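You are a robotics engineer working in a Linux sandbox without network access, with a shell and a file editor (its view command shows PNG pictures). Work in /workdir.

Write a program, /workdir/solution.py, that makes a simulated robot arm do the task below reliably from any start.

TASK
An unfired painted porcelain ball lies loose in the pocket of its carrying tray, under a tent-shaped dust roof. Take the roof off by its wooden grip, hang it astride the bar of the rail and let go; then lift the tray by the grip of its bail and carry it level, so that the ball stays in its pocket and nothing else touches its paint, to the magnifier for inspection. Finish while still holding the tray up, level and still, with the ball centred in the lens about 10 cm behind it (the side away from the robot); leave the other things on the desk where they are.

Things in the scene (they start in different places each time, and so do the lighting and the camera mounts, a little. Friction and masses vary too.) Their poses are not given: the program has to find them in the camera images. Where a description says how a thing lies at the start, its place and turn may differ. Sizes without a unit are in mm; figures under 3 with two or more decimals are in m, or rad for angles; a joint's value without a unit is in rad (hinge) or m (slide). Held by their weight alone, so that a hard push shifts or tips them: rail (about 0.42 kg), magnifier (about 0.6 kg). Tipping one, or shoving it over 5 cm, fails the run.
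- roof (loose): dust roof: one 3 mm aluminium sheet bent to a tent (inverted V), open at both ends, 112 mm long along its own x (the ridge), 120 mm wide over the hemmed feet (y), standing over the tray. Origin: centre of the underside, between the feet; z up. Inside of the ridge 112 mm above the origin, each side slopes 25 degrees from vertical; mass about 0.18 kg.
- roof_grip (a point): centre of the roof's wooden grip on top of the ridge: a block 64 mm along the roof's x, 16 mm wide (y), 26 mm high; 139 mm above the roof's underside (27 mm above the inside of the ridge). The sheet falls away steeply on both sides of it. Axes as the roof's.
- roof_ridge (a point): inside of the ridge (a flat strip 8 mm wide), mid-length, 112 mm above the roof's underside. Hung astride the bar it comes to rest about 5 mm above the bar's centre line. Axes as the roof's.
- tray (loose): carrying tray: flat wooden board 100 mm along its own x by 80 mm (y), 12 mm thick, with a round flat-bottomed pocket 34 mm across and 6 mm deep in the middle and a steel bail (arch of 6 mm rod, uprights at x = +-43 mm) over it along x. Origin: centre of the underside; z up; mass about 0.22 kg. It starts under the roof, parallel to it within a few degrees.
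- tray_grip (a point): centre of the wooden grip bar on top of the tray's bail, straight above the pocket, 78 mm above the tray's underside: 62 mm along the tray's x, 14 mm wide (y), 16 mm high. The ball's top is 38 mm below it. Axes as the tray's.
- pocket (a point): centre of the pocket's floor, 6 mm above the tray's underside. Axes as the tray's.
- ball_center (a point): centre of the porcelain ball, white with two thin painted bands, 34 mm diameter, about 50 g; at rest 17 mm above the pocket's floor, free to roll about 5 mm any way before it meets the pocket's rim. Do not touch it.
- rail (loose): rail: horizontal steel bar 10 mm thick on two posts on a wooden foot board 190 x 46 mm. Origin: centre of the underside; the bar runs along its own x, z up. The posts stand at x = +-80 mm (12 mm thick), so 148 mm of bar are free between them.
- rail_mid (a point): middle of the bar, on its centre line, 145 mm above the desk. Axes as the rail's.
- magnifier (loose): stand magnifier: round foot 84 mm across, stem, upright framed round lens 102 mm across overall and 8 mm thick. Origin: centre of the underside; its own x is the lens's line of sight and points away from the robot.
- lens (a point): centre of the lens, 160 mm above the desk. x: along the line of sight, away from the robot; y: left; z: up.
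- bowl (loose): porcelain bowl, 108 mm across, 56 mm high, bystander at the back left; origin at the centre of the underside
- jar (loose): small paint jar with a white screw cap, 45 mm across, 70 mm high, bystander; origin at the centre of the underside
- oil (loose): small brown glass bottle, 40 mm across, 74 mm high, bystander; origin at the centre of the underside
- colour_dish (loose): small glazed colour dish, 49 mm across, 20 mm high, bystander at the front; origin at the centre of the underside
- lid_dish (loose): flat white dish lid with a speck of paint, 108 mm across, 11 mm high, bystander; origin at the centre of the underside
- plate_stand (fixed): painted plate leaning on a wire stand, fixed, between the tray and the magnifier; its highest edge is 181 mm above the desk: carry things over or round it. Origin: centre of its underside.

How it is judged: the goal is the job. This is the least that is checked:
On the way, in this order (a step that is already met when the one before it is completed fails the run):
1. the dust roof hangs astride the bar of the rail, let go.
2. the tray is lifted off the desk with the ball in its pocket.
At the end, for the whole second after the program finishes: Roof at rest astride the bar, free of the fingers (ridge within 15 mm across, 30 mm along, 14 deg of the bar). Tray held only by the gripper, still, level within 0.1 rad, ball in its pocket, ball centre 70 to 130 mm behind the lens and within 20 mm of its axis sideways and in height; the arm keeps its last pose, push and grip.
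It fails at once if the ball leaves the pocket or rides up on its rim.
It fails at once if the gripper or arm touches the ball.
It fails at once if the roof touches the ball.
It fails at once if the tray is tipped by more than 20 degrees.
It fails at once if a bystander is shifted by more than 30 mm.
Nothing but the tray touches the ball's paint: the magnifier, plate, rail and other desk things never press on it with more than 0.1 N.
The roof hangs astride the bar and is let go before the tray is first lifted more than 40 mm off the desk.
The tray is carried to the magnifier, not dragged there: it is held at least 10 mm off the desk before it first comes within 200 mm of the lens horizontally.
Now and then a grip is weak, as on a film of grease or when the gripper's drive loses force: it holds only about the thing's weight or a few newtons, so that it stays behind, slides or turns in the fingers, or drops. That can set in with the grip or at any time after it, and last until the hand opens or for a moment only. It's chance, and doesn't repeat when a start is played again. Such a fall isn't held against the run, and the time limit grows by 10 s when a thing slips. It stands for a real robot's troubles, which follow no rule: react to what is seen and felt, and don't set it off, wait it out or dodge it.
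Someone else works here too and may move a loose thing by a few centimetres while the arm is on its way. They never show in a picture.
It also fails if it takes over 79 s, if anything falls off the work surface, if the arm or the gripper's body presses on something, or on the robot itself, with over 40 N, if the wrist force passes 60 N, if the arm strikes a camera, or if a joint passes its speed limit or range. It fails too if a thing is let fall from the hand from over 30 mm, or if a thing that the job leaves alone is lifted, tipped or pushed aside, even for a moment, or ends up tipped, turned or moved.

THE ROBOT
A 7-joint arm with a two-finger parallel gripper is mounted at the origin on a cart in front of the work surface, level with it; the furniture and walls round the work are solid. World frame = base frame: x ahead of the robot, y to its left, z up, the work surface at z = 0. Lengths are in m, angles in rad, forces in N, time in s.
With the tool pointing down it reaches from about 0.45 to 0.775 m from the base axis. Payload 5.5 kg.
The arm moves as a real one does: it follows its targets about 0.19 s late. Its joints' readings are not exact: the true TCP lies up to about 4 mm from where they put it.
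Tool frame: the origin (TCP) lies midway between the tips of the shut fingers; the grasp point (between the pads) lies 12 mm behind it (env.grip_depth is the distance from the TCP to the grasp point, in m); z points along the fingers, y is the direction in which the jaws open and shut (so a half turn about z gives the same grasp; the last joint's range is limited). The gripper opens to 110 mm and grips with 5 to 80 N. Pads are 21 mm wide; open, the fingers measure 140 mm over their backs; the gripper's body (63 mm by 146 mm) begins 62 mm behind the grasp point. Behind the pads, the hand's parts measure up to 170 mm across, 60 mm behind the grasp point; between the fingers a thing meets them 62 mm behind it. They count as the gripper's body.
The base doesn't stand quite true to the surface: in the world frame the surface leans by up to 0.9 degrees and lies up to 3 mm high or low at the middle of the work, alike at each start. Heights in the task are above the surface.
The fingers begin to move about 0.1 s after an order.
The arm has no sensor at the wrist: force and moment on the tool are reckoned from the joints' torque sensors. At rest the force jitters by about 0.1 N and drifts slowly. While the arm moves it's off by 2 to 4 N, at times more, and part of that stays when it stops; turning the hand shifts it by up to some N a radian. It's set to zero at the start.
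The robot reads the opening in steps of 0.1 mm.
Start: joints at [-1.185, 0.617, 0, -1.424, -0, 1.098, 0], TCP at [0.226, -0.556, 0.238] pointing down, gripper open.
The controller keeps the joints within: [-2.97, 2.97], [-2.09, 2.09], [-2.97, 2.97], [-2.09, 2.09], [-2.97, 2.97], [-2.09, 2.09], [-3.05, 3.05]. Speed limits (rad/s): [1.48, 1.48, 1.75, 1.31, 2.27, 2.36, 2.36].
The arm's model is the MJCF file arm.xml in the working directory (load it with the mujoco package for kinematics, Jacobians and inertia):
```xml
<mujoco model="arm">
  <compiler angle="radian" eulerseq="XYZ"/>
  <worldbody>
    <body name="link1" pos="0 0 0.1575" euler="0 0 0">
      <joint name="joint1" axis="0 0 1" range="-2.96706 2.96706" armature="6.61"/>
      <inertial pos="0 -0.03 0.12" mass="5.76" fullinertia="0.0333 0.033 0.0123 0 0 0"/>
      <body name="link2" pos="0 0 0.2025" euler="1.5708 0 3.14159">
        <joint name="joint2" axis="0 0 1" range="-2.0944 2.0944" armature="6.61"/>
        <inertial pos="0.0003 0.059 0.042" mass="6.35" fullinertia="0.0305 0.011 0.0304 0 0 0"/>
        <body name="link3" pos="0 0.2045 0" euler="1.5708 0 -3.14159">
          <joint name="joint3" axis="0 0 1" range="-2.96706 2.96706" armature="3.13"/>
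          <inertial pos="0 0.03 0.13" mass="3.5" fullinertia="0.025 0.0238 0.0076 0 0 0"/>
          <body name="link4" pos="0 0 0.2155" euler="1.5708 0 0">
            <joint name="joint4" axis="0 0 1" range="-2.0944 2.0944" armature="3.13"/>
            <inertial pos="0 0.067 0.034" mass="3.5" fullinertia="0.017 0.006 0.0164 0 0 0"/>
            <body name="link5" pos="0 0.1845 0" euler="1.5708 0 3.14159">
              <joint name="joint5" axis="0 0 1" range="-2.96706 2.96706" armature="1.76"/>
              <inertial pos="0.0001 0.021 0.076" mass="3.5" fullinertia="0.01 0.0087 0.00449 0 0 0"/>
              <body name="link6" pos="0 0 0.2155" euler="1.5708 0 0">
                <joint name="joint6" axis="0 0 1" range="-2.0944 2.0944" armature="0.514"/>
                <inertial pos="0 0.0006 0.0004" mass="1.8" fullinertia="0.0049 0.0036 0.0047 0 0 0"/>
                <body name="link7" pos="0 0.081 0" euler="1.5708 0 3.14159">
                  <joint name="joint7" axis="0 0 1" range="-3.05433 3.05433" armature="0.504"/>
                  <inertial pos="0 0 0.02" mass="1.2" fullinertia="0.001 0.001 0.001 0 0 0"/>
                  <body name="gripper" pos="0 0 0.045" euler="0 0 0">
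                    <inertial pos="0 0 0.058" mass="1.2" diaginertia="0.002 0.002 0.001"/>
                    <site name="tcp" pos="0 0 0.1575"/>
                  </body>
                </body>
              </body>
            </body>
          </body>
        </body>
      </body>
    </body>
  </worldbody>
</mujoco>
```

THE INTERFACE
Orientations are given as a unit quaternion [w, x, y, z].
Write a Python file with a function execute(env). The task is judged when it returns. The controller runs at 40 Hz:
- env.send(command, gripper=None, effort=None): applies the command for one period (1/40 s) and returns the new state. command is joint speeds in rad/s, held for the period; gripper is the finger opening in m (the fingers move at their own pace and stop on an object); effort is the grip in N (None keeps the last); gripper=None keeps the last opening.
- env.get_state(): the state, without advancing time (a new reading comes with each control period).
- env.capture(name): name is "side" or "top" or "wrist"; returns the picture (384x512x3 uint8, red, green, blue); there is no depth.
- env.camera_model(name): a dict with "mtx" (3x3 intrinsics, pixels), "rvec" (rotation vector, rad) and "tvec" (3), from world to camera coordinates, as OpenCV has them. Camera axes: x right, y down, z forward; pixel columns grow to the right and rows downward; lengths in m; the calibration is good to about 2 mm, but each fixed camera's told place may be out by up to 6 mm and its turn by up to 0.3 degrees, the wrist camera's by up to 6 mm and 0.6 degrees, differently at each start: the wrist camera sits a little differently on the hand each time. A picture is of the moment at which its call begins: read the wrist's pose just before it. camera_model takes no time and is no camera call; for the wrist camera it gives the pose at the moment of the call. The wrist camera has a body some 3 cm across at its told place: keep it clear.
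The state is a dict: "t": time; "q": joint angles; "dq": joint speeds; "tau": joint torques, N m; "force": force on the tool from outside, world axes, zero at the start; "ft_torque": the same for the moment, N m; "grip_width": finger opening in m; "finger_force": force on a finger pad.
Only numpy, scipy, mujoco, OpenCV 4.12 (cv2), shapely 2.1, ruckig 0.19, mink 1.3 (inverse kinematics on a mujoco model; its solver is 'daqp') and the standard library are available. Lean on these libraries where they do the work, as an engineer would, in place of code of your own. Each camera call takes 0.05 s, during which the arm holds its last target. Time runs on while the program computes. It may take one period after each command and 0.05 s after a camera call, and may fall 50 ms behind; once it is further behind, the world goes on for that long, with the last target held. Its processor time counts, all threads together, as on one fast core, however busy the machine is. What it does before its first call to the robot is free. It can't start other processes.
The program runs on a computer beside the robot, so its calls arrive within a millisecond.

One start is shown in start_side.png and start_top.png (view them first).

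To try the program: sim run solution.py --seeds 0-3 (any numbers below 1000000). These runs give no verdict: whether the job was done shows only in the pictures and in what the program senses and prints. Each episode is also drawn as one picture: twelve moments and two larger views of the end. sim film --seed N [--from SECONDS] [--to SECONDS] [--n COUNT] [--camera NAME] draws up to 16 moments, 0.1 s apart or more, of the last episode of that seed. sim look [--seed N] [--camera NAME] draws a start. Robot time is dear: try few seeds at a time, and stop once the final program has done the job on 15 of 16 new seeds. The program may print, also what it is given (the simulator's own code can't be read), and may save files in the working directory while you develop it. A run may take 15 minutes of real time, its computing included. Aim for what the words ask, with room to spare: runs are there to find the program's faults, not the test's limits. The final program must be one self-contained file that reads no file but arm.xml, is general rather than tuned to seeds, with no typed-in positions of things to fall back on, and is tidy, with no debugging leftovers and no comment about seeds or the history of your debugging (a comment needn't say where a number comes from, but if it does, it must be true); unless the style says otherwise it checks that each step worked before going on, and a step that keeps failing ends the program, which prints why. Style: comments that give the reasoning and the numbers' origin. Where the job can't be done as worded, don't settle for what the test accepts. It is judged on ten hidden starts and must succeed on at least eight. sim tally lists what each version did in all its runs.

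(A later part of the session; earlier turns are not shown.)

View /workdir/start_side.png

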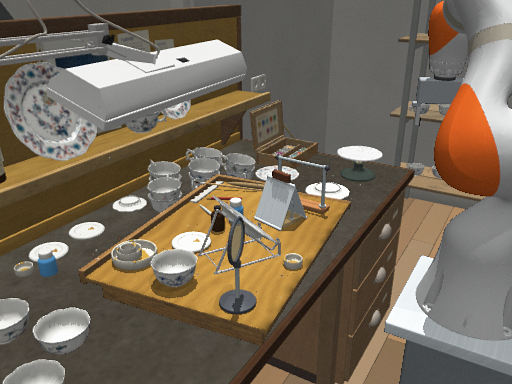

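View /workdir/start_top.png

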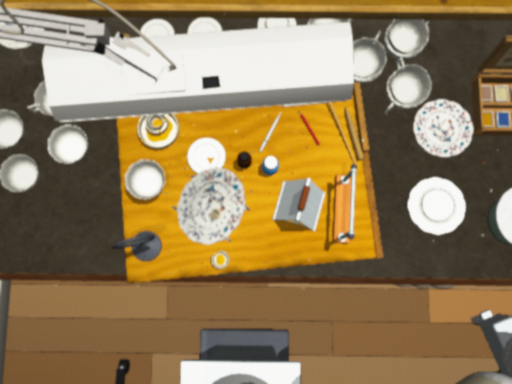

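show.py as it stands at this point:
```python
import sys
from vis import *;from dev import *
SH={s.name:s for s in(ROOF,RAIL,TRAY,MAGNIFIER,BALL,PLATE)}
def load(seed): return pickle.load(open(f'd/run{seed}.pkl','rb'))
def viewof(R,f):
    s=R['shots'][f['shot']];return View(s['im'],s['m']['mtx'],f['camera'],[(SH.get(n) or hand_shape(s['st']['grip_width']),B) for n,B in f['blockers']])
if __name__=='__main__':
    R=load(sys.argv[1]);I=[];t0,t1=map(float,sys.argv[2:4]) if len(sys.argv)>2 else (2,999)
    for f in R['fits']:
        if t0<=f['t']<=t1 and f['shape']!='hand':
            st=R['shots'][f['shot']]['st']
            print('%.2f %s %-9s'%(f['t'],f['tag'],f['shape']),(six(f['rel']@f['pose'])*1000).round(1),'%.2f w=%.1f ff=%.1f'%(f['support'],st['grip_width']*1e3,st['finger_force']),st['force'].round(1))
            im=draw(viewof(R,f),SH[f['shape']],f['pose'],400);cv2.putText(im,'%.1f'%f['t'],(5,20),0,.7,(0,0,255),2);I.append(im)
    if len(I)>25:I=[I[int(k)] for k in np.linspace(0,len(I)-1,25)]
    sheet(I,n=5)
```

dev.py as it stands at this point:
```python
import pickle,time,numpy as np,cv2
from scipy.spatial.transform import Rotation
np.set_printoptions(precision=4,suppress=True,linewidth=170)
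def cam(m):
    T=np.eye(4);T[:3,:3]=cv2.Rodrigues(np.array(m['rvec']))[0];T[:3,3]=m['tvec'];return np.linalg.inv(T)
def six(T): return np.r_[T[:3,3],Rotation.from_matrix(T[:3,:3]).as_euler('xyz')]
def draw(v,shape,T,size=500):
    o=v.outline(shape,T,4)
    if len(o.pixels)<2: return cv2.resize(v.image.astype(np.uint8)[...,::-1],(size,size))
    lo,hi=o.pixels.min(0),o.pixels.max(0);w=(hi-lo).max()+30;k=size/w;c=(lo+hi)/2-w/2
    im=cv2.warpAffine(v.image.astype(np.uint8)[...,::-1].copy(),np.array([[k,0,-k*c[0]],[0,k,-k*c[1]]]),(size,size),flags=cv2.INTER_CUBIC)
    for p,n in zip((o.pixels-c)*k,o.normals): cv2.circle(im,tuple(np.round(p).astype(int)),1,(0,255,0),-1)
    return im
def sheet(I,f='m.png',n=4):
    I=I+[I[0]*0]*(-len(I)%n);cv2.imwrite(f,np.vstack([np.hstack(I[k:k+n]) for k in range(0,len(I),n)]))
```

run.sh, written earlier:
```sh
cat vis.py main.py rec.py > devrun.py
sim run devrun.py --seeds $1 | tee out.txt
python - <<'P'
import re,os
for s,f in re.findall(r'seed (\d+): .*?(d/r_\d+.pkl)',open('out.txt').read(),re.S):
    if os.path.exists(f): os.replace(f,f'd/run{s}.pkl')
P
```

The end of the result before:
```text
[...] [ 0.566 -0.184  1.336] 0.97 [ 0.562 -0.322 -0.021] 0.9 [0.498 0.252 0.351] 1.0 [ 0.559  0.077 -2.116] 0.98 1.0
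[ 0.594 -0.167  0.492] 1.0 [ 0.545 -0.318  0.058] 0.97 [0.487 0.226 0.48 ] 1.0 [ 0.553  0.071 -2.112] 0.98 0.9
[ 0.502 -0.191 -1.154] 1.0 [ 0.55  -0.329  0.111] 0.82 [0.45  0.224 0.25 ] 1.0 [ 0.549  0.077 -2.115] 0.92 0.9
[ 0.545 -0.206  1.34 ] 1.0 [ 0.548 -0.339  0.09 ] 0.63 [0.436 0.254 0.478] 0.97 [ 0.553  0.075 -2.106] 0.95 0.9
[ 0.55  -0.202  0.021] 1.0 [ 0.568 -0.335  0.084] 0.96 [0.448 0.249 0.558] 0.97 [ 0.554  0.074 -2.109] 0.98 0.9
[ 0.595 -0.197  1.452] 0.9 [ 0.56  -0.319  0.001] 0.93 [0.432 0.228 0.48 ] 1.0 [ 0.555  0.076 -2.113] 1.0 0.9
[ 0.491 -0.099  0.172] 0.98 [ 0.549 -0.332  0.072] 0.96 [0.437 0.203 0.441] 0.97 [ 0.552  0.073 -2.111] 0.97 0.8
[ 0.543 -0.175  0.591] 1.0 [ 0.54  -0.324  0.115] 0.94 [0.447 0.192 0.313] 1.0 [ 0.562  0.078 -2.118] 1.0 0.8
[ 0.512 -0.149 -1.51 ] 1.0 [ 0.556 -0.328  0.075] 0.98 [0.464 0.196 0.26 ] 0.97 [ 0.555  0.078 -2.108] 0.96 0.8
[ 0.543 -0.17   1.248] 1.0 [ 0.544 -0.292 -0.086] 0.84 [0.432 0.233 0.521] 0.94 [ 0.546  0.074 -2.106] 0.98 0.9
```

```bash
cd /workdir; cat > stat.py_ <<'E'
from show import *
for seed in sys.argv[1:]:
    R=load(seed);print('seed',seed,end=' ')
    for sh in('roof','tray'):
        F=[f for f in R['fits'] if f['tag']=='held' and f['shape']==sh]
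        if F:
            X=np.array([six(f['rel']@f['pose']@pose(z=GRIPS[SH[sh]].height)) for f in F])[:,[0,1,2,4]]*1e3;print('|',sh,X[0].round(1),'dev',abs(X-X[0]).max(0).round(1),'sup %.2f'%min(f['support'] for f in F),end=' ')
    print('\n     min support',{sh:round(float(min([f['support'] for f in R['fits'] if f['tag']=='fit' and f['shape']==sh and R['shots'][f['shot']]['name']=='wrist']+[9])),2) for sh in SH},'ball',[(six(f['rel']@f['pose'])[:2]*1e3).round(1) for f in R['fits'] if f['shape']=='ball'])
E
mv stat.py_ stats_.py; sh run.sh 5,7,10,3; python stats_.py 5 7 10 3
```

```text
seed 5: stopped at 58.62 s: the program stopped with an error, or used up its computing time (58.62 s, 1.34 s of it while the program computed)
  peaks (forces smoothed over 0.04 s; joint_speed as a share of its limit): {'wrist_N': 22.98, 'joint_speed': 0.5}
  printed:
    Traceback (most recent call last):
      File "/workdir/devrun.py", line 845, in execute
        finally: _pk.dump({k: _R[k] for k in ('shots', 'log', 'fits')}, open(n, 'wb'))
                 ~~~~~~~~^^^^^^^^^^^^^^^^^^^^^^^^^^^^^^^^^^^^^^^^^^^^^^^^^^^^^^^^^^^^^
    OSError: [Errno 27] File too large
     12.3 s  hang roof: the grip on the roof has lost its force
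     31.6 s  roof hung; its ridge is [-0. -2. -5.] mm from the bar's middle
     41.1 s  present tray: the grip on the tray has lost its force
     58.5 s  the ball is [2. 4. 1.] mm from the spot 10 cm behind the lens; the tray leans by 0.011 rad
    d/r_4816624.pkl
seed 7: stopped at 63.00 s: the program stopped with an error, or used up its computing time (63.0 s, 1.25 s of it while the program computed)
  peaks (forces smoothed over 0.04 s; joint_speed as a share of its limit): {'wrist_N': 16.98, 'joint_speed': 0.51}
  printed:
    Traceback (most recent call last):
      File "/workdir/devrun.py", line 845, in execute
        finally: _pk.dump({k: _R[k] for k in ('shots', 'log', 'fits')}, open(n, 'wb'))
                 ~~~~~~~~^^^^^^^^^^^^^^^^^^^^^^^^^^^^^^^^^^^^^^^^^^^^^^^^^^^^^^^^^^^^^
    OSError: [Errno 27] File too large
     20.9 s  roof hung; its ridge is [-1. -1. -6.] mm from the bar's middle
     46.7 s  present tray: the tray has slid in the fingers
     62.9 s  the ball is [ 0.  3. -0.] mm from the spot 10 cm behind the lens; the tray leans by 0.000 rad
    d/r_4580075.pkl
seed 10: ran (38.87 s, 1.24 s of it while the program computed)
  peaks (forces smoothed over 0.04 s; joint_speed as a share of its limit): {'wrist_N': 13.42, 'joint_speed': 0.69}
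  printed:
     20.7 s  roof hung; its ridge is [-1. -2. -4.] mm from the bar's middle
     37.4 s  the ball is [-4.  5.  0.] mm from the spot 10 cm behind the lens; the tray leans by 0.031 rad
    d/r_4661644.pkl
seed 3: stopped at 57.23 s: the program stopped with an error, or used up its computing time (57.23 s, 1.26 s of it while the program computed)
  peaks (forces smoothed over 0.04 s; joint_speed as a share of its limit): {'wrist_N': 17.89, 'joint_speed': 0.47}; upsets: ['rail was moved 25 mm at 2.0 s']
  printed:
    Traceback (most recent call last):
      File "/workdir/devrun.py", line 845, in execute
        finally: _pk.dump({k: _R[k] for k in ('shots', 'log', 'fits')}, open(n, 'wb'))
                 ~~~~~~~~^^^^^^^^^^^^^^^^^^^^^^^^^^^^^^^^^^^^^^^^^^^^^^^^^^^^^^^^^^^^^
    OSError: [Errno 27] File too large
     19.1 s  roof hung; its ridge is [-1. -2. -4.] mm from the bar's middle
     41.0 s  present tray: the grip on the tray has lost its force
     57.1 s  the ball is [ 0.  3. -0.] mm from the spot 10 cm behind the lens; the tray leans by 0.010 rad
    d/r_4672379.pkl
seed 3 drawn, picture: /workdir/pics/film_19_3.png
seed 5 drawn, picture: /workdir/pics/film_19_5.png
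seed 7 drawn, picture: /workdir/pics/film_19_7.png
seed 10 drawn, picture: /workdir/pics/film_19_10.png
4 run
Traceback (most recent call last):
  File "/workdir/stats_.py", line 3, in <module>
    R=load(seed);print('seed',seed,end=' ')
  File "/workdir/show.py", line 4, in load
    def load(seed): return pickle.load(open(f'd/run{seed}.pkl','rb'))
                           ~~~~~~~~~~~^^^^^^^^^^^^^^^^^^^^^^^^^^^^^^^
_pickle.UnpicklingError: pickle data was truncated
```

```bash
cd /workdir; python stats_.py 10; python - <<'E'
from show import *
R=load(10)
ff=np.array([(l['t'],l['finger_force'],l['grip_width']) for l in R['log']]);m=ff[:,2]<.0165
print(np.unique(ff[m,1].round(0),return_counts=True))
# recover the truncated recordings
import io
for s in(5,7,3):
    u=pickle._Unpickler(open(f'd/run{s}.pkl','rb'))
    try:u.load()
    except Exception as e: pass
    sh=[v for v in u.memo.values() if isinstance(v,dict) and 'im' in v]
    print(s,len(sh),[(round(x['st']['t'],1),round(x['st']['finger_force'],1),round(x['st']['grip_width']*1e3,1)) for x in sh if x['st']['grip_width']<.02])
    pickle.dump(sh,open(f'd/part{s}.pkl','wb'))
E
```

View /workdir/pics/film_19_7.png

```text
seed 10 | roof [ 1.4  0.  15.9 11.7] dev [0.3 0.1 0.5 3. ] sup 0.89 | tray [ 0.2 -0.1 13.8 33.2] dev [ 0.2  0.1  0.8 26. ] sup 0.86 
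     min support {'roof': 0.93, 'rail': 0.76, 'tray': 0.85, 'magnifier': 0.95, 'ball': 0.79, 'plate': 0.78} ball [array([-0. , -2.1]), array([ 3.3, -3. ])]
(array([ 8., 40.]), array([  6, 762]))
5 113 [(7.0, 40.0, 15.8), (7.0, 40.0, 15.8), (7.3, 40.0, 15.8), (8.0, 40.0, 15.8), (8.3, 40.0, 15.8), (8.6, 40.0, 15.8), (8.9, 40.0, 15.8), (9.3, 40.0, 15.8), (9.6, 40.0, 15.8), (9.9, 40.0, 15.8), (10.2, 40.0, 15.8), (10.5, 40.0, 15.8), (11.1, 40.0, 15.8), (17.6, 40.0, 15.8), (17.7, 40.0, 15.8), (18.0, 40.0, 15.8), (18.3, 40.0, 15.8), (18.7, 40.0, 15.8), (19.1, 40.0, 15.8), (19.4, 40.0, 15.8), (19.7, 40.0, 15.8), (20.0, 40.0, 15.8), (20.3, 40.0, 15.8), (20.6, 40.0, 15.8), (20.9, 40.0, 15.8), (21.2, 40.0, 15.8), (21.6, 40.0, 15.8), (21.9, 40.0, 15.8), (22.2, 40.0, 15.8), (22.5, 40.0, 15.8), (22.8, 40.0, 15.8), (23.1, 40.0, 15.8), (23.4, 40.0, 15.8), (23.7, 40.0, 15.8), (24.2, 40.0, 15.8), (24.3, 40.0, 15.8), (24.6, 40.0, 15.8), (24.9, 40.0, 15.8), (25.2, 40.0, 15.8), (25.5, 40.0, 15.8), (25.8, 40.0, 15.8), (26.1, 40.0, 15.8), (26.4, 40.0, 15.8), (26.7, 40.0, 15.8), (27.1, 40.0, 15.8), (27.4, 40.0, 15.8), (27.7, 40.0, 15.8), (28.0, 40.0, 15.8), (28.6, 40.0, 15.8), (37.5, 40.0, 13.8), (37.6, 40.0, 13.8), (37.6, 40.0, 13.8), (38.0, 40.0, 13.8), (38.6, 40.0, 13.8), (39.0, 40.0, 13.8), (39.6, 40.0, 13.8), (47.0, 40.0, 13.8), (47.0, 40.0, 13.8), (47.1, 40.0, 13.8), (47.4, 40.0, 13.8), (48.1, 40.0, 13.8), (48.7, 40.0, 13.8), (49.0, 40.0, 13.8), (49.3, 40.0, 13.8), (49.6, 40.0, 13.8), (49.9, 40.0, 13.8), (50.2, 40.0, 13.8), (50.5, 40.0, 13.8), (50.9, 40.0, 13.8), (51.2, 40.0, 13.8), (51.5, 40.0, 13.8), (51.8, 40.0, 13.8), (52.1, 40.0, 13.8), (52.4, 40.0, 13.8), (52.7, 40.0, 13.8), (53.1, 40.0, 13.8), (53.4, 40.0, 13.8)]
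7 113 [(7.0, 40.0, 15.8), (7.1, 40.0, 15.8), (7.5, 40.0, 15.8), (8.1, 40.0, 15.8), (8.4, 40.0, 15.8), (8.7, 40.0, 15.8), (9.0, 40.0, 15.8), (9.3, 40.0, 15.8), (9.7, 40.0, 15.8), (10.0, 40.0, 15.8), (10.3, 40.0, 15.8), (10.6, 40.0, 15.8), (10.9, 40.0, 15.8), (11.2, 40.0, 15.8), (11.5, 40.0, 15.8), (11.8, 40.0, 15.8), (12.2, 40.0, 15.8), (12.5, 40.0, 15.8), (12.8, 40.0, 15.8), (13.3, 40.0, 15.8), (13.4, 40.0, 15.8), (13.6, 40.0, 15.8), (13.9, 40.0, 15.8), (14.2, 40.0, 15.8), (14.6, 40.0, 15.8), (14.9, 40.0, 15.8), (15.2, 40.0, 15.8), (15.5, 40.0, 15.8), (15.8, 40.0, 15.8), (16.1, 40.0, 15.8), (16.4, 40.0, 15.8), (16.7, 40.0, 15.8), (17.1, 40.0, 15.8), (17.7, 40.0, 15.8), (26.9, 40.0, 13.8), (26.9, 40.0, 13.8), (27.0, 40.0, 13.8), (27.3, 32.5, 13.8), (27.6, 30.4, 13.8), (28.0, 30.4, 13.8), (28.3, 30.4, 13.8), (28.6, 30.4, 13.8), (29.1, 30.4, 13.8), (29.4, 30.4, 13.8), (29.7, 30.4, 13.8), (30.0, 30.4, 13.8), (30.3, 30.4, 13.8), (30.6, 30.4, 13.8), (30.9, 30.4, 13.8), (31.2, 30.4, 13.8), (31.6, 30.4, 13.8), (31.9, 30.4, 13.8), (32.2, 30.4, 13.8), (32.5, 30.4, 13.8), (32.8, 30.4, 13.8), (33.1, 30.4, 13.8), (33.4, 30.4, 13.8), (33.7, 30.4, 13.8), (34.1, 30.4, 13.8), (34.4, 30.4, 13.8), (34.7, 30.4, 13.8), (35.0, 30.4, 13.8), (35.4, 30.4, 13.8), (35.5, 30.4, 13.8), (35.5, 30.4, 13.8), (35.7, 30.4, 13.8), (36.1, 30.4, 13.8), (36.4, 30.4, 13.8), (36.7, 30.4, 13.8), (37.0, 30.4, 13.8), (37.3, 30.4, 13.8), (38.5, 30.4, 13.8), (38.8, 30.4, 13.8), (39.2, 30.4, 13.8), (39.5, 30.4, 13.8), (39.8, 30.4, 13.8), (40.1, 30.4, 13.8), (40.4, 30.4, 13.8), (40.7, 30.4, 13.8), (41.0, 30.4, 13.8), (41.3, 30.4, 13.8), (41.7, 30.4, 13.8), (42.0, 30.4, 13.8), (42.3, 30.4, 13.8), (42.6, 30.4, 13.8), (42.9, 30.4, 13.8), (43.2, 30.4, 13.8), (43.5, 40.0, 13.7), (43.8, 40.0, 13.7), (44.2, 40.0, 13.7), (44.8, 40.0, 13.7)]
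3 113 [(7.2, 39.9, 15.8), (7.3, 39.9, 15.8), (7.6, 39.9, 15.8), (8.2, 39.9, 15.8), (8.5, 39.9, 15.8), (8.9, 39.9, 15.8), (9.2, 39.9, 15.8), (9.5, 39.9, 15.8), (9.8, 39.9, 15.8), (10.1, 39.9, 15.8), (10.4, 39.9, 15.8), (10.7, 39.9, 15.8), (11.0, 39.9, 15.8), (11.4, 39.9, 15.8), (11.8, 39.9, 15.8), (11.9, 39.9, 15.8), (12.1, 39.9, 15.8), (12.4, 39.9, 15.8), (12.7, 39.9, 15.8), (13.0, 39.9, 15.8), (13.4, 39.9, 15.8), (13.7, 39.9, 15.8), (14.0, 39.9, 15.8), (14.3, 39.9, 15.8), (14.6, 39.9, 15.8), (15.0, 39.9, 15.8), (15.3, 39.9, 15.8), (15.6, 39.9, 15.8), (16.0, 39.9, 15.8), (24.5, 40.0, 13.8), (24.6, 40.0, 13.8), (24.6, 40.0, 13.8), (24.9, 40.0, 13.8), (25.2, 40.0, 13.8), (25.7, 40.0, 13.8), (26.0, 40.0, 13.8), (26.6, 40.0, 13.8), (26.9, 40.0, 13.8), (27.2, 40.0, 13.8), (27.6, 40.0, 13.8), (27.9, 40.0, 13.8), (28.2, 40.0, 13.8), (28.5, 40.0, 13.8), (28.8, 40.0, 13.8), (29.1, 40.0, 13.8), (29.4, 40.0, 13.8), (29.7, 40.0, 13.8), (30.1, 40.0, 13.8), (30.4, 40.0, 13.8), (30.7, 40.0, 13.8), (31.0, 40.0, 13.8), (31.3, 40.0, 13.8), (31.6, 40.0, 13.8), (31.9, 40.0, 13.8), (32.2, 40.0, 13.8), (32.7, 40.0, 13.8), (32.8, 40.0, 13.8), (32.8, 40.0, 13.8), (33.0, 40.0, 13.8), (33.3, 40.0, 13.8), (33.7, 40.0, 13.8), (34.0, 40.0, 13.8), (34.3, 40.0, 13.8), (34.6, 40.0, 13.8), (34.9, 40.0, 13.8), (35.2, 40.0, 13.8), (35.5, 40.0, 13.8), (35.8, 40.0, 13.8), (36.2, 40.0, 13.8), (36.5, 40.0, 13.8), (36.8, 40.0, 13.8), (37.1, 40.0, 13.8), (37.4, 40.0, 13.8), (37.7, 40.0, 13.8), (38.0, 40.0, 13.8), (38.3, 40.0, 13.8), (38.7, 40.0, 13.8), (39.2, 40.0, 13.8), (46.8, 40.0, 13.8), (46.9, 40.0, 13.8), (46.9, 40.0, 13.8), (47.3, 40.0, 13.8), (47.9, 40.0, 13.8), (48.2, 40.0, 13.8), (48.5, 40.0, 13.8)]
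```

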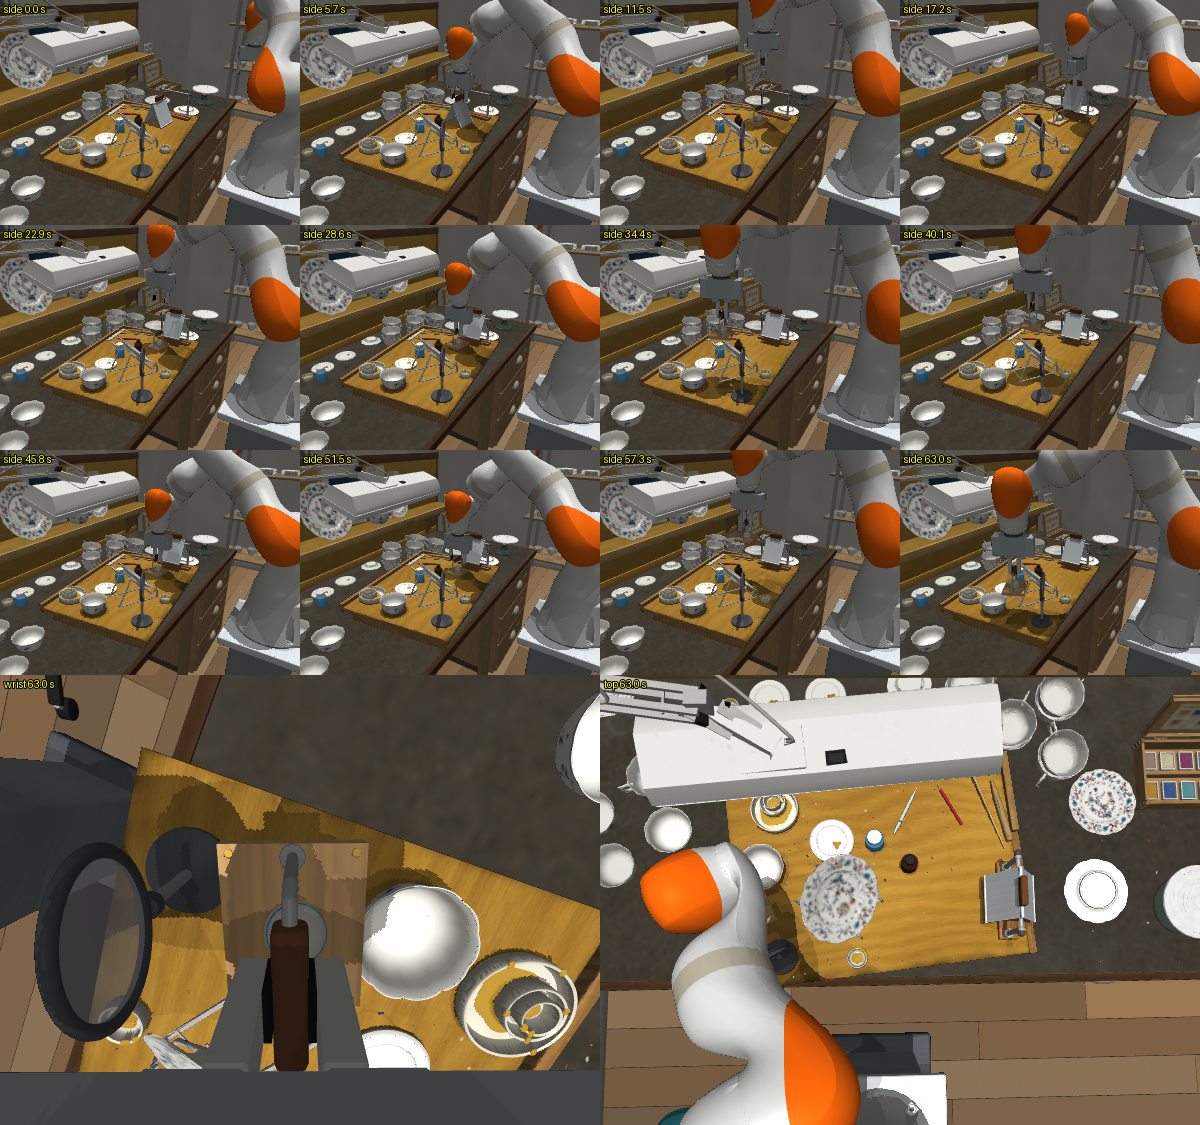

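```bash
cd /workdir; cat > t7.py <<'E'
exec(open('vis.py').read()+open('main.py').read());from dev import *
class E:
    def __init__(s,x):s.x=x
    def get_state(s):return s.x['st']
    def camera_model(s,n):return s.x['m']
    def capture(s,n):return s.x['im']
I=[]
for seed,t0,t1 in((7,26.8,44),(3,24.5,39),(5,47,54)):
    S=pickle.load(open(f'd/part{seed}.pkl','rb'));e=E(S[0]);r=Robot(e);r.calibrate();G=pose(z=-.064);X=[]
    for x in S:
        if t0<x['st']['t']<t1:
            e.x=x;v=r.view('wrist');f=refine(TRAY,[v],r.hand()@G,HELD,(8,4,2,2));G=np.linalg.inv(r.hand())@f.pose;X.append(np.r_[x['st']['t'],six(G@pose(z=.078))*1e3,f.support*100])
            if seed==7 and round(x['st']['t'],1) in(27.0,30.0,36.4,36.7,37.0,37.3):I.append(draw(v,TRAY,f.pose,660))
    X=np.array(X)
    if seed==7:print(X.round(1))
    print(seed,X.std(0).round(1),np.ptp(X,axis=0).round(1))
sheet(I,n=3)
E
python t7.py
```

View /workdir/m.png

```text
[[ 26.9   0.1   0.1  12.7   1.7  -2.    1.   89.2]
 [ 26.9   0.1   0.1  12.7   1.8  -1.9   1.2  89.2]
 [ 27.    0.1   0.   12.7   1.7  -2.3   1.4  89.8]
 [ 27.3   0.1   0.1  12.7  -2.   -4.2   1.1  88. ]
 [ 27.6  -0.    0.1  12.6  -1.9   4.5   1.6  74.5]
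 [ 28.   -0.    0.1  12.6  -1.9   3.3   1.3  75.2]
 [ 28.3  -0.3   0.1  12.3  -1.5  18.6   2.4  88.4]
 [ 28.6  -0.    0.1  12.5  -1.5   3.3   2.3  75.2]
 [ 29.1  -0.1   0.1  12.5  -1.7   1.9   2.7  73.9]
 [ 29.4  -0.3   0.1  12.3  -1.7  19.9   2.3  88.4]
 [ 29.7  -0.2   0.1  12.4  -1.2  20.6   2.4  89.1]
 [ 30.   -0.1   0.1  12.4  -1.7   4.    1.2  75. ]
 [ 30.3  -0.2   0.1  12.3  -1.5   4.2   1.4  77.6]
 [ 30.6  -0.5  -0.   11.9  -0.5  19.1   4.6  85.1]
 [ 30.9  -0.6   0.   11.8  -1.   18.1   4.4  83.2]
 [ 31.2  -0.2   0.   12.1  -1.7   2.9   3.1  77.1]
 [ 31.6  -0.3   0.   12.1  -1.8  -0.    3.8  80.3]
 [ 31.9  -0.2   0.   12.2  -1.7   3.2   2.6  81.4]
 [ 32.2  -0.2   0.   11.9  -1.1  -1.8   3.8  79.1]
 [ 32.5  -0.    0.   11.2  -1.5 -18.    2.4  88.1]
 [ 32.8   0.1   0.   11.   -1.5 -25.2   1.7  90. ]
 [ 33.1   0.1   0.1  10.8  -1.4 -25.1   0.8  90.1]
 [ 33.4   0.   -0.   10.4  -0.3 -28.2   4.7  91.4]
 [ 33.7  -0.1   0.    9.3  -1.6 -33.6   3.1  89. ]
 [ 34.1   0.    0.    9.7  -1.4 -33.2   1.9  87.6]
 [ 34.4   0.1   0.1   9.6  -1.6 -33.7   1.3  86. ]
 [ 34.7   0.1  -0.    9.4  -0.9 -35.2   4.2  89.2]
 [ 35.    0.1   0.    9.5  -0.8 -35.5   3.6  88.6]
 [ 35.4   0.    0.    9.4  -0.9 -35.8   3.1  88.5]
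 [ 35.5   0.    0.    9.4  -0.9 -35.9   3.   88.6]
 [ 35.5   0.1   0.    9.5  -0.9 -35.8   3.1  88.5]
 [ 35.7   0.1   0.    9.5  -1.  -35.6   2.9  87.9]
 [ 36.1   0.1  -0.    9.5  -0.8 -35.1   3.4  88.6]
 [ 36.4   0.1  -0.    9.5  -0.9 -35.3   3.8  88.6]
 [ 36.7   0.1   0.    9.5  -0.8 -35.5   3.3  89.8]
 [ 37.    0.2   0.    9.9  -1.3 -34.    2.8  86. ]
 [ 37.3   0.2  -0.    9.   -0.9 -30.2   3.3  85.5]
 [ 38.5  -0.1  -0.    8.   -0.5 -30.6   4.3  82.8]
 [ 38.8  -0.   -0.1   8.   -0.2 -30.4   4.4  84.7]
 [ 39.2  -0.1   0.    8.   -1.4 -31.2   3.2  81.6]
 [ 39.5  -0.1   0.1   8.   -1.7 -29.    0.8  84. ]
 [ 39.8  -0.1  -0.    7.3  -1.5 -20.9   3.8  80.9]
 [ 40.1  -0.4   0.    6.1  -1.1 -15.    3.1  90.6]
 [ 40.4  -0.1   0.1   6.6  -1.1  -9.7   0.4  90.7]
 [ 40.7  -0.1  -0.1   6.5  -0.2  -5.3   6.9  88.1]
 [ 41.   -0.2  -0.    6.2  -1.1  -8.7   3.6  86.9]
 [ 41.3  -0.2  -0.    5.9  -1.1  -6.    3.5  86.2]
 [ 41.7  -0.2  -0.    5.   -1.4 -15.    3.4  83.5]
 [ 42.   -0.6  -0.    4.3  -1.5   8.8   5.7  83.1]
 [ 42.3  -0.3   0.    4.5  -2.   -4.4   3.3  80. ]
 [ 42.6  -0.5   0.    4.2  -1.7  10.8   4.6  82.5]
 [ 42.9  -0.5   0.1   4.2  -1.9  13.4   2.7  87. ]
 [ 43.2  -0.5   0.    4.2  -0.9  12.7   4.3  87. ]
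 [ 43.5  -0.4   0.1   4.1  -1.   12.6   1.6  87. ]
 [ 43.8  -0.3   0.1   4.2  -1.4  13.    1.6  87. ]]
7 [ 5.1  0.2  0.   2.8  0.8 19.2  1.3  4.7] [17.   0.8  0.2  8.7  3.8 56.6  6.5 17.5]
3 [4.2 0.1 0.  1.3 2.8 0.9 1.4 2.9] [14.2  0.3  0.2  3.2  8.2  6.1  6.7 10.1]
5 [2.  0.1 0.  0.3 0.7 0.8 1.1 3.5] [ 6.4  0.4  0.2  1.1  2.8  3.6  5.1 13.9]
```

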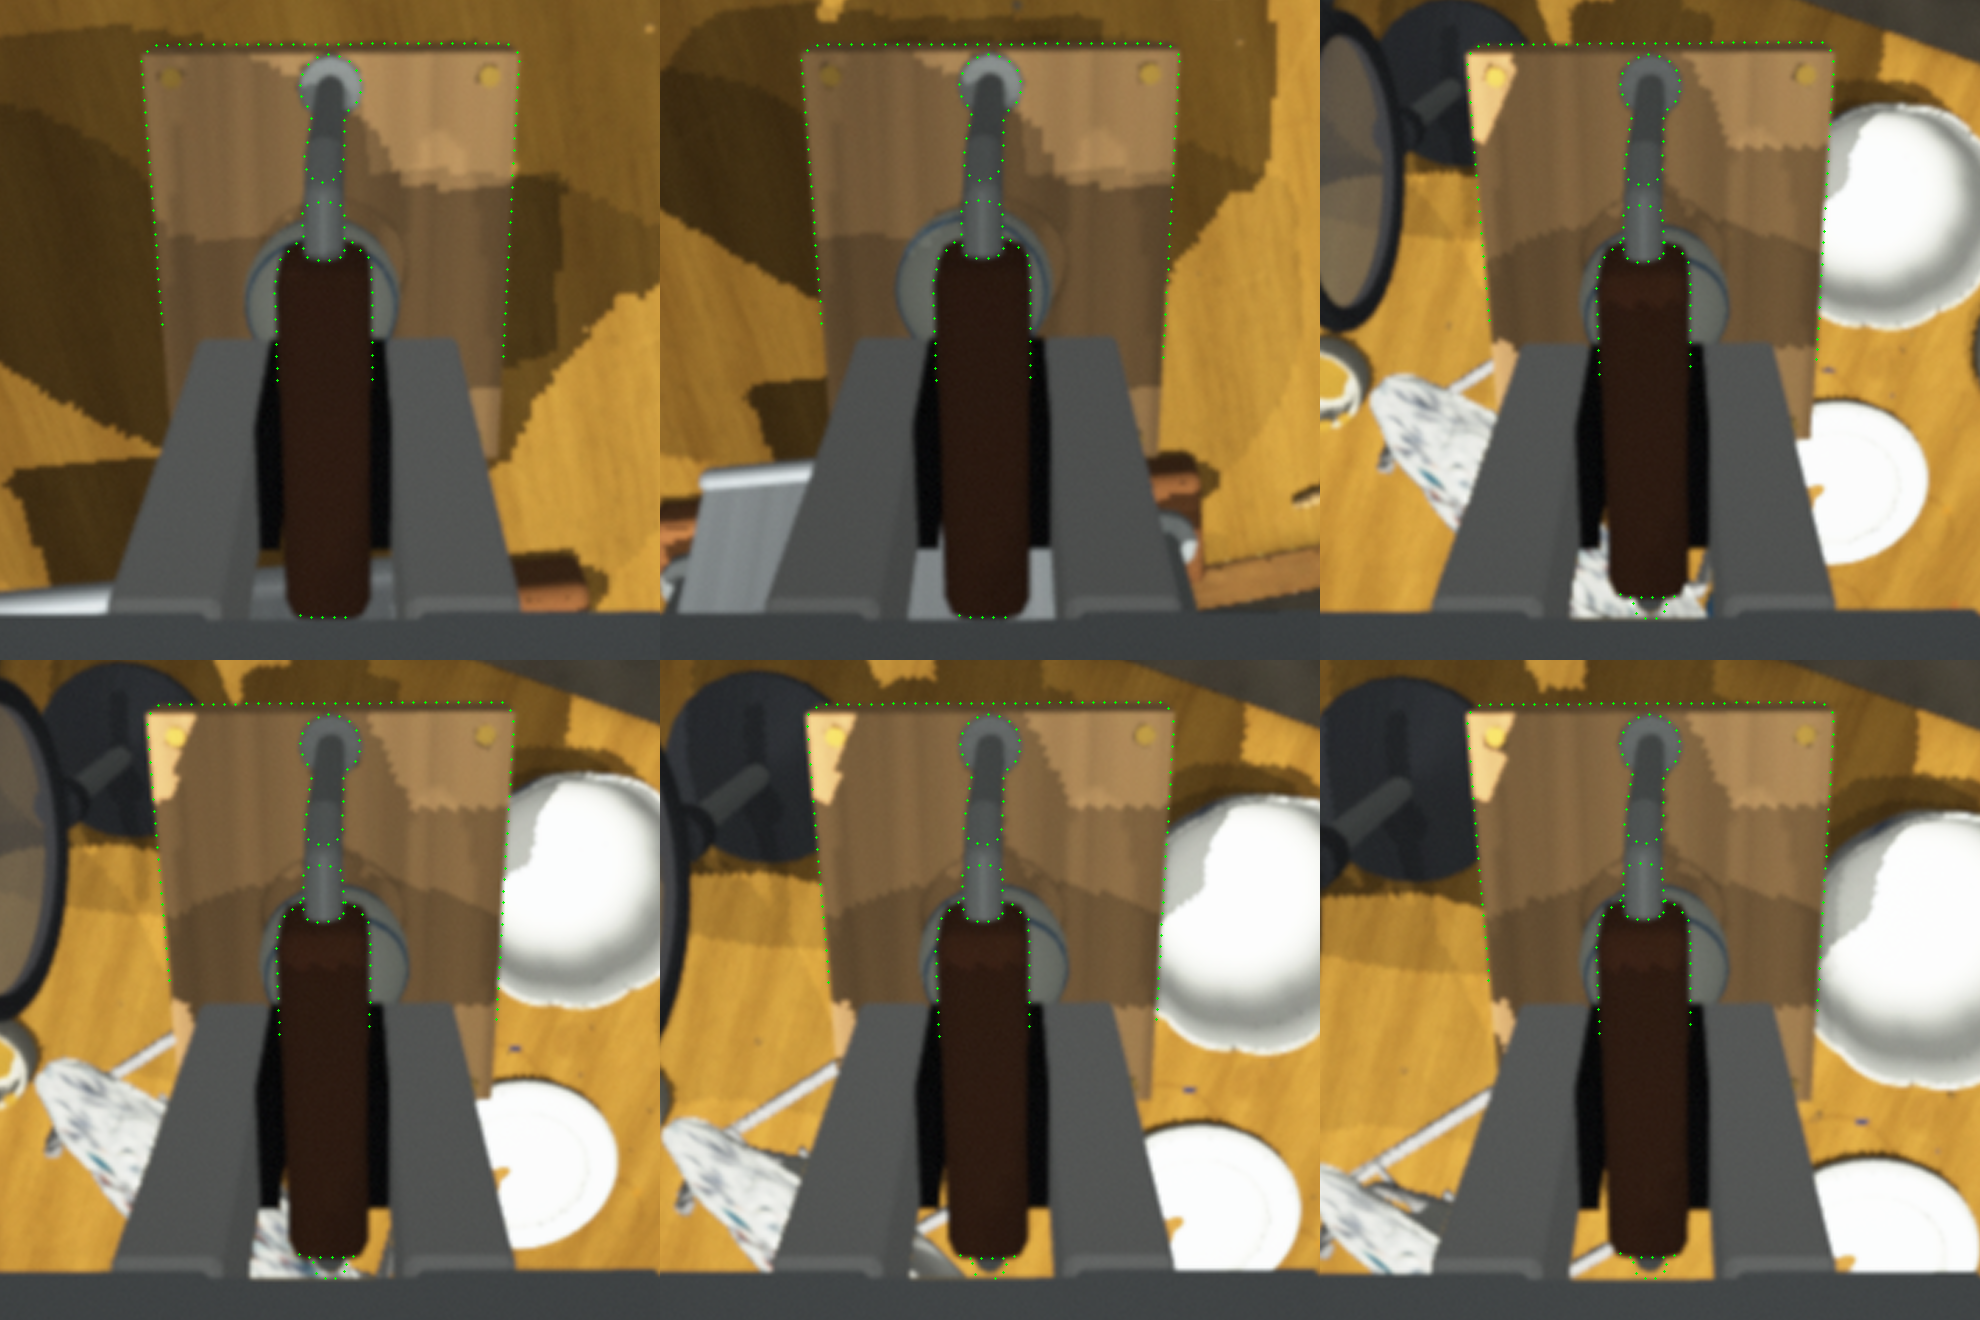

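```bash
cd /workdir; cat > t8.py <<'E'
exec(open('t7.py').read().split('I=[]')[0])
for seed,sh,z,t0,t1 in((3,TRAY,.078,24.5,39),(5,ROOF,.139,6.9,11.5),(5,TRAY,.078,37.4,40)):
    S=pickle.load(open(f'd/part{seed}.pkl','rb'));e=E(S[0]);r=Robot(e);r.calibrate();G=pose(z=.013-z);X=[]
    for x in S:
        if t0<x['st']['t']<t1:
            e.x=x;v=r.view('wrist');f=refine(sh,[v],r.hand()@G,HELD,(8,4,2,2));G=np.linalg.inv(r.hand())@f.pose;X.append(six(G@pose(z=z))[2]*1e3)
    print(seed,sh.name,np.round(X,1))
R=pickle.load(open('d/run10.pkl','rb'));m=mujoco.MjModel.from_xml_path('arm.xml');d=mujoco.MjData(m);J=np.zeros((3,7))
for l in R['log']:
    if 28.5<l['t']<29.2 or 31.2<l['t']<32:
        d.qpos[:]=l['q'];mujoco.mj_forward(m,d);mujoco.mj_jacSite(m,d,J,None,0);print('%.3f'%l['t'],d.site_xpos[0],J@l['dq'],l['force'].round(1))
S=pickle.load(open('d/part5.pkl','rb'));x=S[1];v=View(x['im'],x['m']['mtx'],cam(x['m']));f=find(RAIL,v,pose(.55,-.33));print(x['im'][195:200,355:375:2].mean(0));sheet([draw(v,RAIL,f.pose)],n=1)
E
python t8.py
```

View /workdir/m.png

```text
3 tray [12.4 12.5 12.4 12.5 12.5 12.5 12.5 12.5 12.5 12.5 12.5 12.5 12.5 12.4 12.4 12.4 12.4 12.4 12.4 12.3 12.3 11.8 12.3 12.4 12.3 12.4 12.2 12.2 12.2  9.8  9.8  9.7  9.7
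  9.7  9.3  9.4  9.7  9.6  9.6  9.6  9.6  9.6  9.6  9.6  9.7  9.8  9.9  9.9]
5 roof [15.4 15.4 15.5 15.5 15.4 13.1 13.  13.  13.  13.  13.  13.  13. ]
5 tray [13.  13.  13.  12.9 13.   9.9  9.9]
28.542 [ 0.5111 -0.1525  0.0786] [ 0.001  -0.0004  0.0277] [ 1.   1.  -2.8]
28.567 [ 0.5111 -0.1525  0.0794] [-0.0004 -0.0004  0.0303] [ 0.6  1.  -3.1]
28.592 [ 0.5111 -0.1525  0.0802] [-0.0008 -0.0007  0.0362] [-0.2  0.9 -3.7]
28.617 [ 0.5111 -0.1525  0.0812] [-0.0011  0.001   0.0442] [-0.3  0.9 -4.1]
28.642 [ 0.5111 -0.1524  0.0824] [0.0016 0.     0.0541] [-0.4  1.2 -4.4]
28.667 [ 0.5111 -0.1524  0.0839] [-0.0008 -0.0008  0.0624] [-0.5  0.7 -5. ]
28.692 [ 0.5111 -0.1524  0.0855] [-0.0001  0.0003  0.0717] [-0.3  1.2 -5. ]
28.717 [ 0.5111 -0.1524  0.0875] [ 0.0011 -0.0004  0.0824] [-0.4  1.2 -5.4]
28.742 [ 0.5111 -0.1524  0.0896] [-0.0009 -0.0005  0.0908] [-0.4  1.  -4.6]
28.767 [ 0.5111 -0.1524  0.0921] [-0.0009 -0.0011  0.1018] [-0.6  0.4 -4.2]
28.842 [ 0.5112 -0.1525  0.1   ] [0.0029 0.     0.1011] [-0.5  0.  -3. ]
28.867 [ 0.5113 -0.1525  0.1025] [0.0017 0.0007 0.1005] [-0.   0.5 -4.7]
28.892 [ 0.5113 -0.1525  0.1051] [-0.001   0.      0.1055] [ 0.3  0.1 -4.7]
28.917 [ 0.5112 -0.1525  0.1078] [-0.0006  0.0011  0.1144] [-0.3  0.6 -4.5]
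28.942 [ 0.5112 -0.1525  0.1108] [0.0002 0.001  0.123 ] [-0.7  1.2 -4.5]
28.967 [ 0.5112 -0.1525  0.114 ] [-0.0005 -0.0002  0.1327] [-0.8  0.6 -4.5]
28.992 [ 0.5112 -0.1525  0.1174] [0.0001 0.0001 0.1402] [-0.1 -0.2 -3.9]
29.017 [ 0.5113 -0.1525  0.121 ] [0.001  0.0001 0.1474] [-0.4  0.1 -4.1]
29.042 [ 0.5113 -0.1525  0.1248] [-0.0005 -0.0004  0.1518] [ 0.1  0.  -4.6]
29.067 [ 0.5113 -0.1525  0.1287] [ 0.0004 -0.0005  0.1577] [ 0.1 -0.1 -4. ]
29.142 [ 0.5115 -0.1526  0.1402] [ 0.001  -0.0024  0.138 ] [ 0.1 -0.3 -1.5]
29.167 [ 0.5115 -0.1526  0.1435] [-0.      0.001   0.1315] [-0.2 -0.4 -3.1]
29.192 [ 0.5115 -0.1526  0.1468] [-0.0011  0.0006  0.1312] [-0.4 -1.  -3.5]
31.217 [ 0.5176 -0.1032  0.2966] [0.0206 0.1537 0.0015] [-0.4 -0.5 -2.9]
31.242 [ 0.5182 -0.0992  0.2967] [0.0213 0.1597 0.0003] [-0.9 -0.4 -3.4]
31.317 [ 0.5197 -0.0877  0.2967] [0.017  0.1382 0.0013] [-0.   1.2 -2.8]
31.342 [ 0.5201 -0.0843  0.2968] [0.0159 0.1313 0.0014] [ 0.2  0.3 -1.8]
31.367 [ 0.5205 -0.081   0.2968] [0.0169 0.129  0.0008] [ 0.4  0.2 -2.8]
31.392 [ 0.5209 -0.0777  0.2968] [0.0174 0.1344 0.0012] [-0.2 -0.3 -3. ]
31.417 [ 0.5214 -0.0743  0.2969] [0.0182 0.1411 0.0017] [-0.6 -1.5 -2.2]
31.442 [ 0.5218 -0.0707  0.2969] [0.02   0.1469 0.0015] [-0.3 -1.5 -2.7]
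31.467 [ 0.5223 -0.0669  0.2969] [0.0192 0.1527 0.0007] [-0.7 -0.4 -3.7]
31.492 [ 0.5228 -0.063   0.2969] [0.0212 0.1573 0.001 ] [-0.6 -0.3 -3. ]
31.517 [ 0.5233 -0.059   0.297 ] [0.0215 0.1611 0.0012] [-1.8 -1.5 -3.1]
31.542 [ 0.5239 -0.055   0.297 ] [0.0222 0.1642 0.0015] [-1.4 -1.  -2.2]
31.567 [ 0.5244 -0.0508  0.297 ] [0.0215 0.1685 0.0002] [-1.7 -0.2 -2.9]
31.642 [ 0.526  -0.0387  0.2971] [0.0172 0.1413 0.0003] [ 0.5  1.8 -2.2]
31.667 [ 0.5264 -0.0353  0.2971] [0.0159 0.1336 0.0009] [-0.4  0.7 -1.9]
31.692 [ 0.5268 -0.0319  0.2972] [ 0.0162  0.1335 -0.0001] [ 0.  -0.3 -2.5]
31.717 [ 0.5272 -0.0285  0.2972] [0.0169 0.1393 0.0008] [-0.4 -0.7 -3. ]
31.742 [ 0.5277 -0.025   0.2972] [0.0183 0.1429 0.0003] [ 0.2 -0.8 -2.2]
31.767 [ 0.5281 -0.0214  0.2973] [0.0194 0.1483 0.0021] [ 0.2 -0.7 -2.5]
31.792 [ 0.5286 -0.0176  0.2973] [0.0196 0.1534 0.0016] [ 0.6 -1.8 -2.9]
31.817 [ 0.5291 -0.0137  0.2973] [0.0211 0.1585 0.0016] [ 0.2 -0.9 -1.6]
31.842 [ 0.5297 -0.0097  0.2973] [0.021  0.1614 0.0015] [-0.3 -0.2 -2.4]
31.867 [ 0.5302 -0.0056  0.2974] [0.0218 0.1658 0.0014] [ 0.2 -0.6 -2. ]
31.942 [0.5317 0.0064 0.2975] [0.0168 0.1422 0.0011] [ 1.2  1.4 -3. ]
31.967 [0.5321 0.0098 0.2975] [0.0159 0.1338 0.0013] [ 0.6 -0.3 -3.2]
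31.992 [0.5325 0.0132 0.2975] [0.0164 0.134  0.0012] [ 0.4 -0.9 -3.2]
[[226.4 138.8  48.4]
 [228.8 141.6  49.2]
 [227.6 139.8  48.6]
 [225.6 138.6  48.6]
 [208.4 125.   43. ]
 [162.4 100.   41.6]
 [160.4 138.6 131.8]
 [224.8 214.8 220.2]
 [135.2 126.4 127.4]
 [ 60.8  55.2  46.2]]
```

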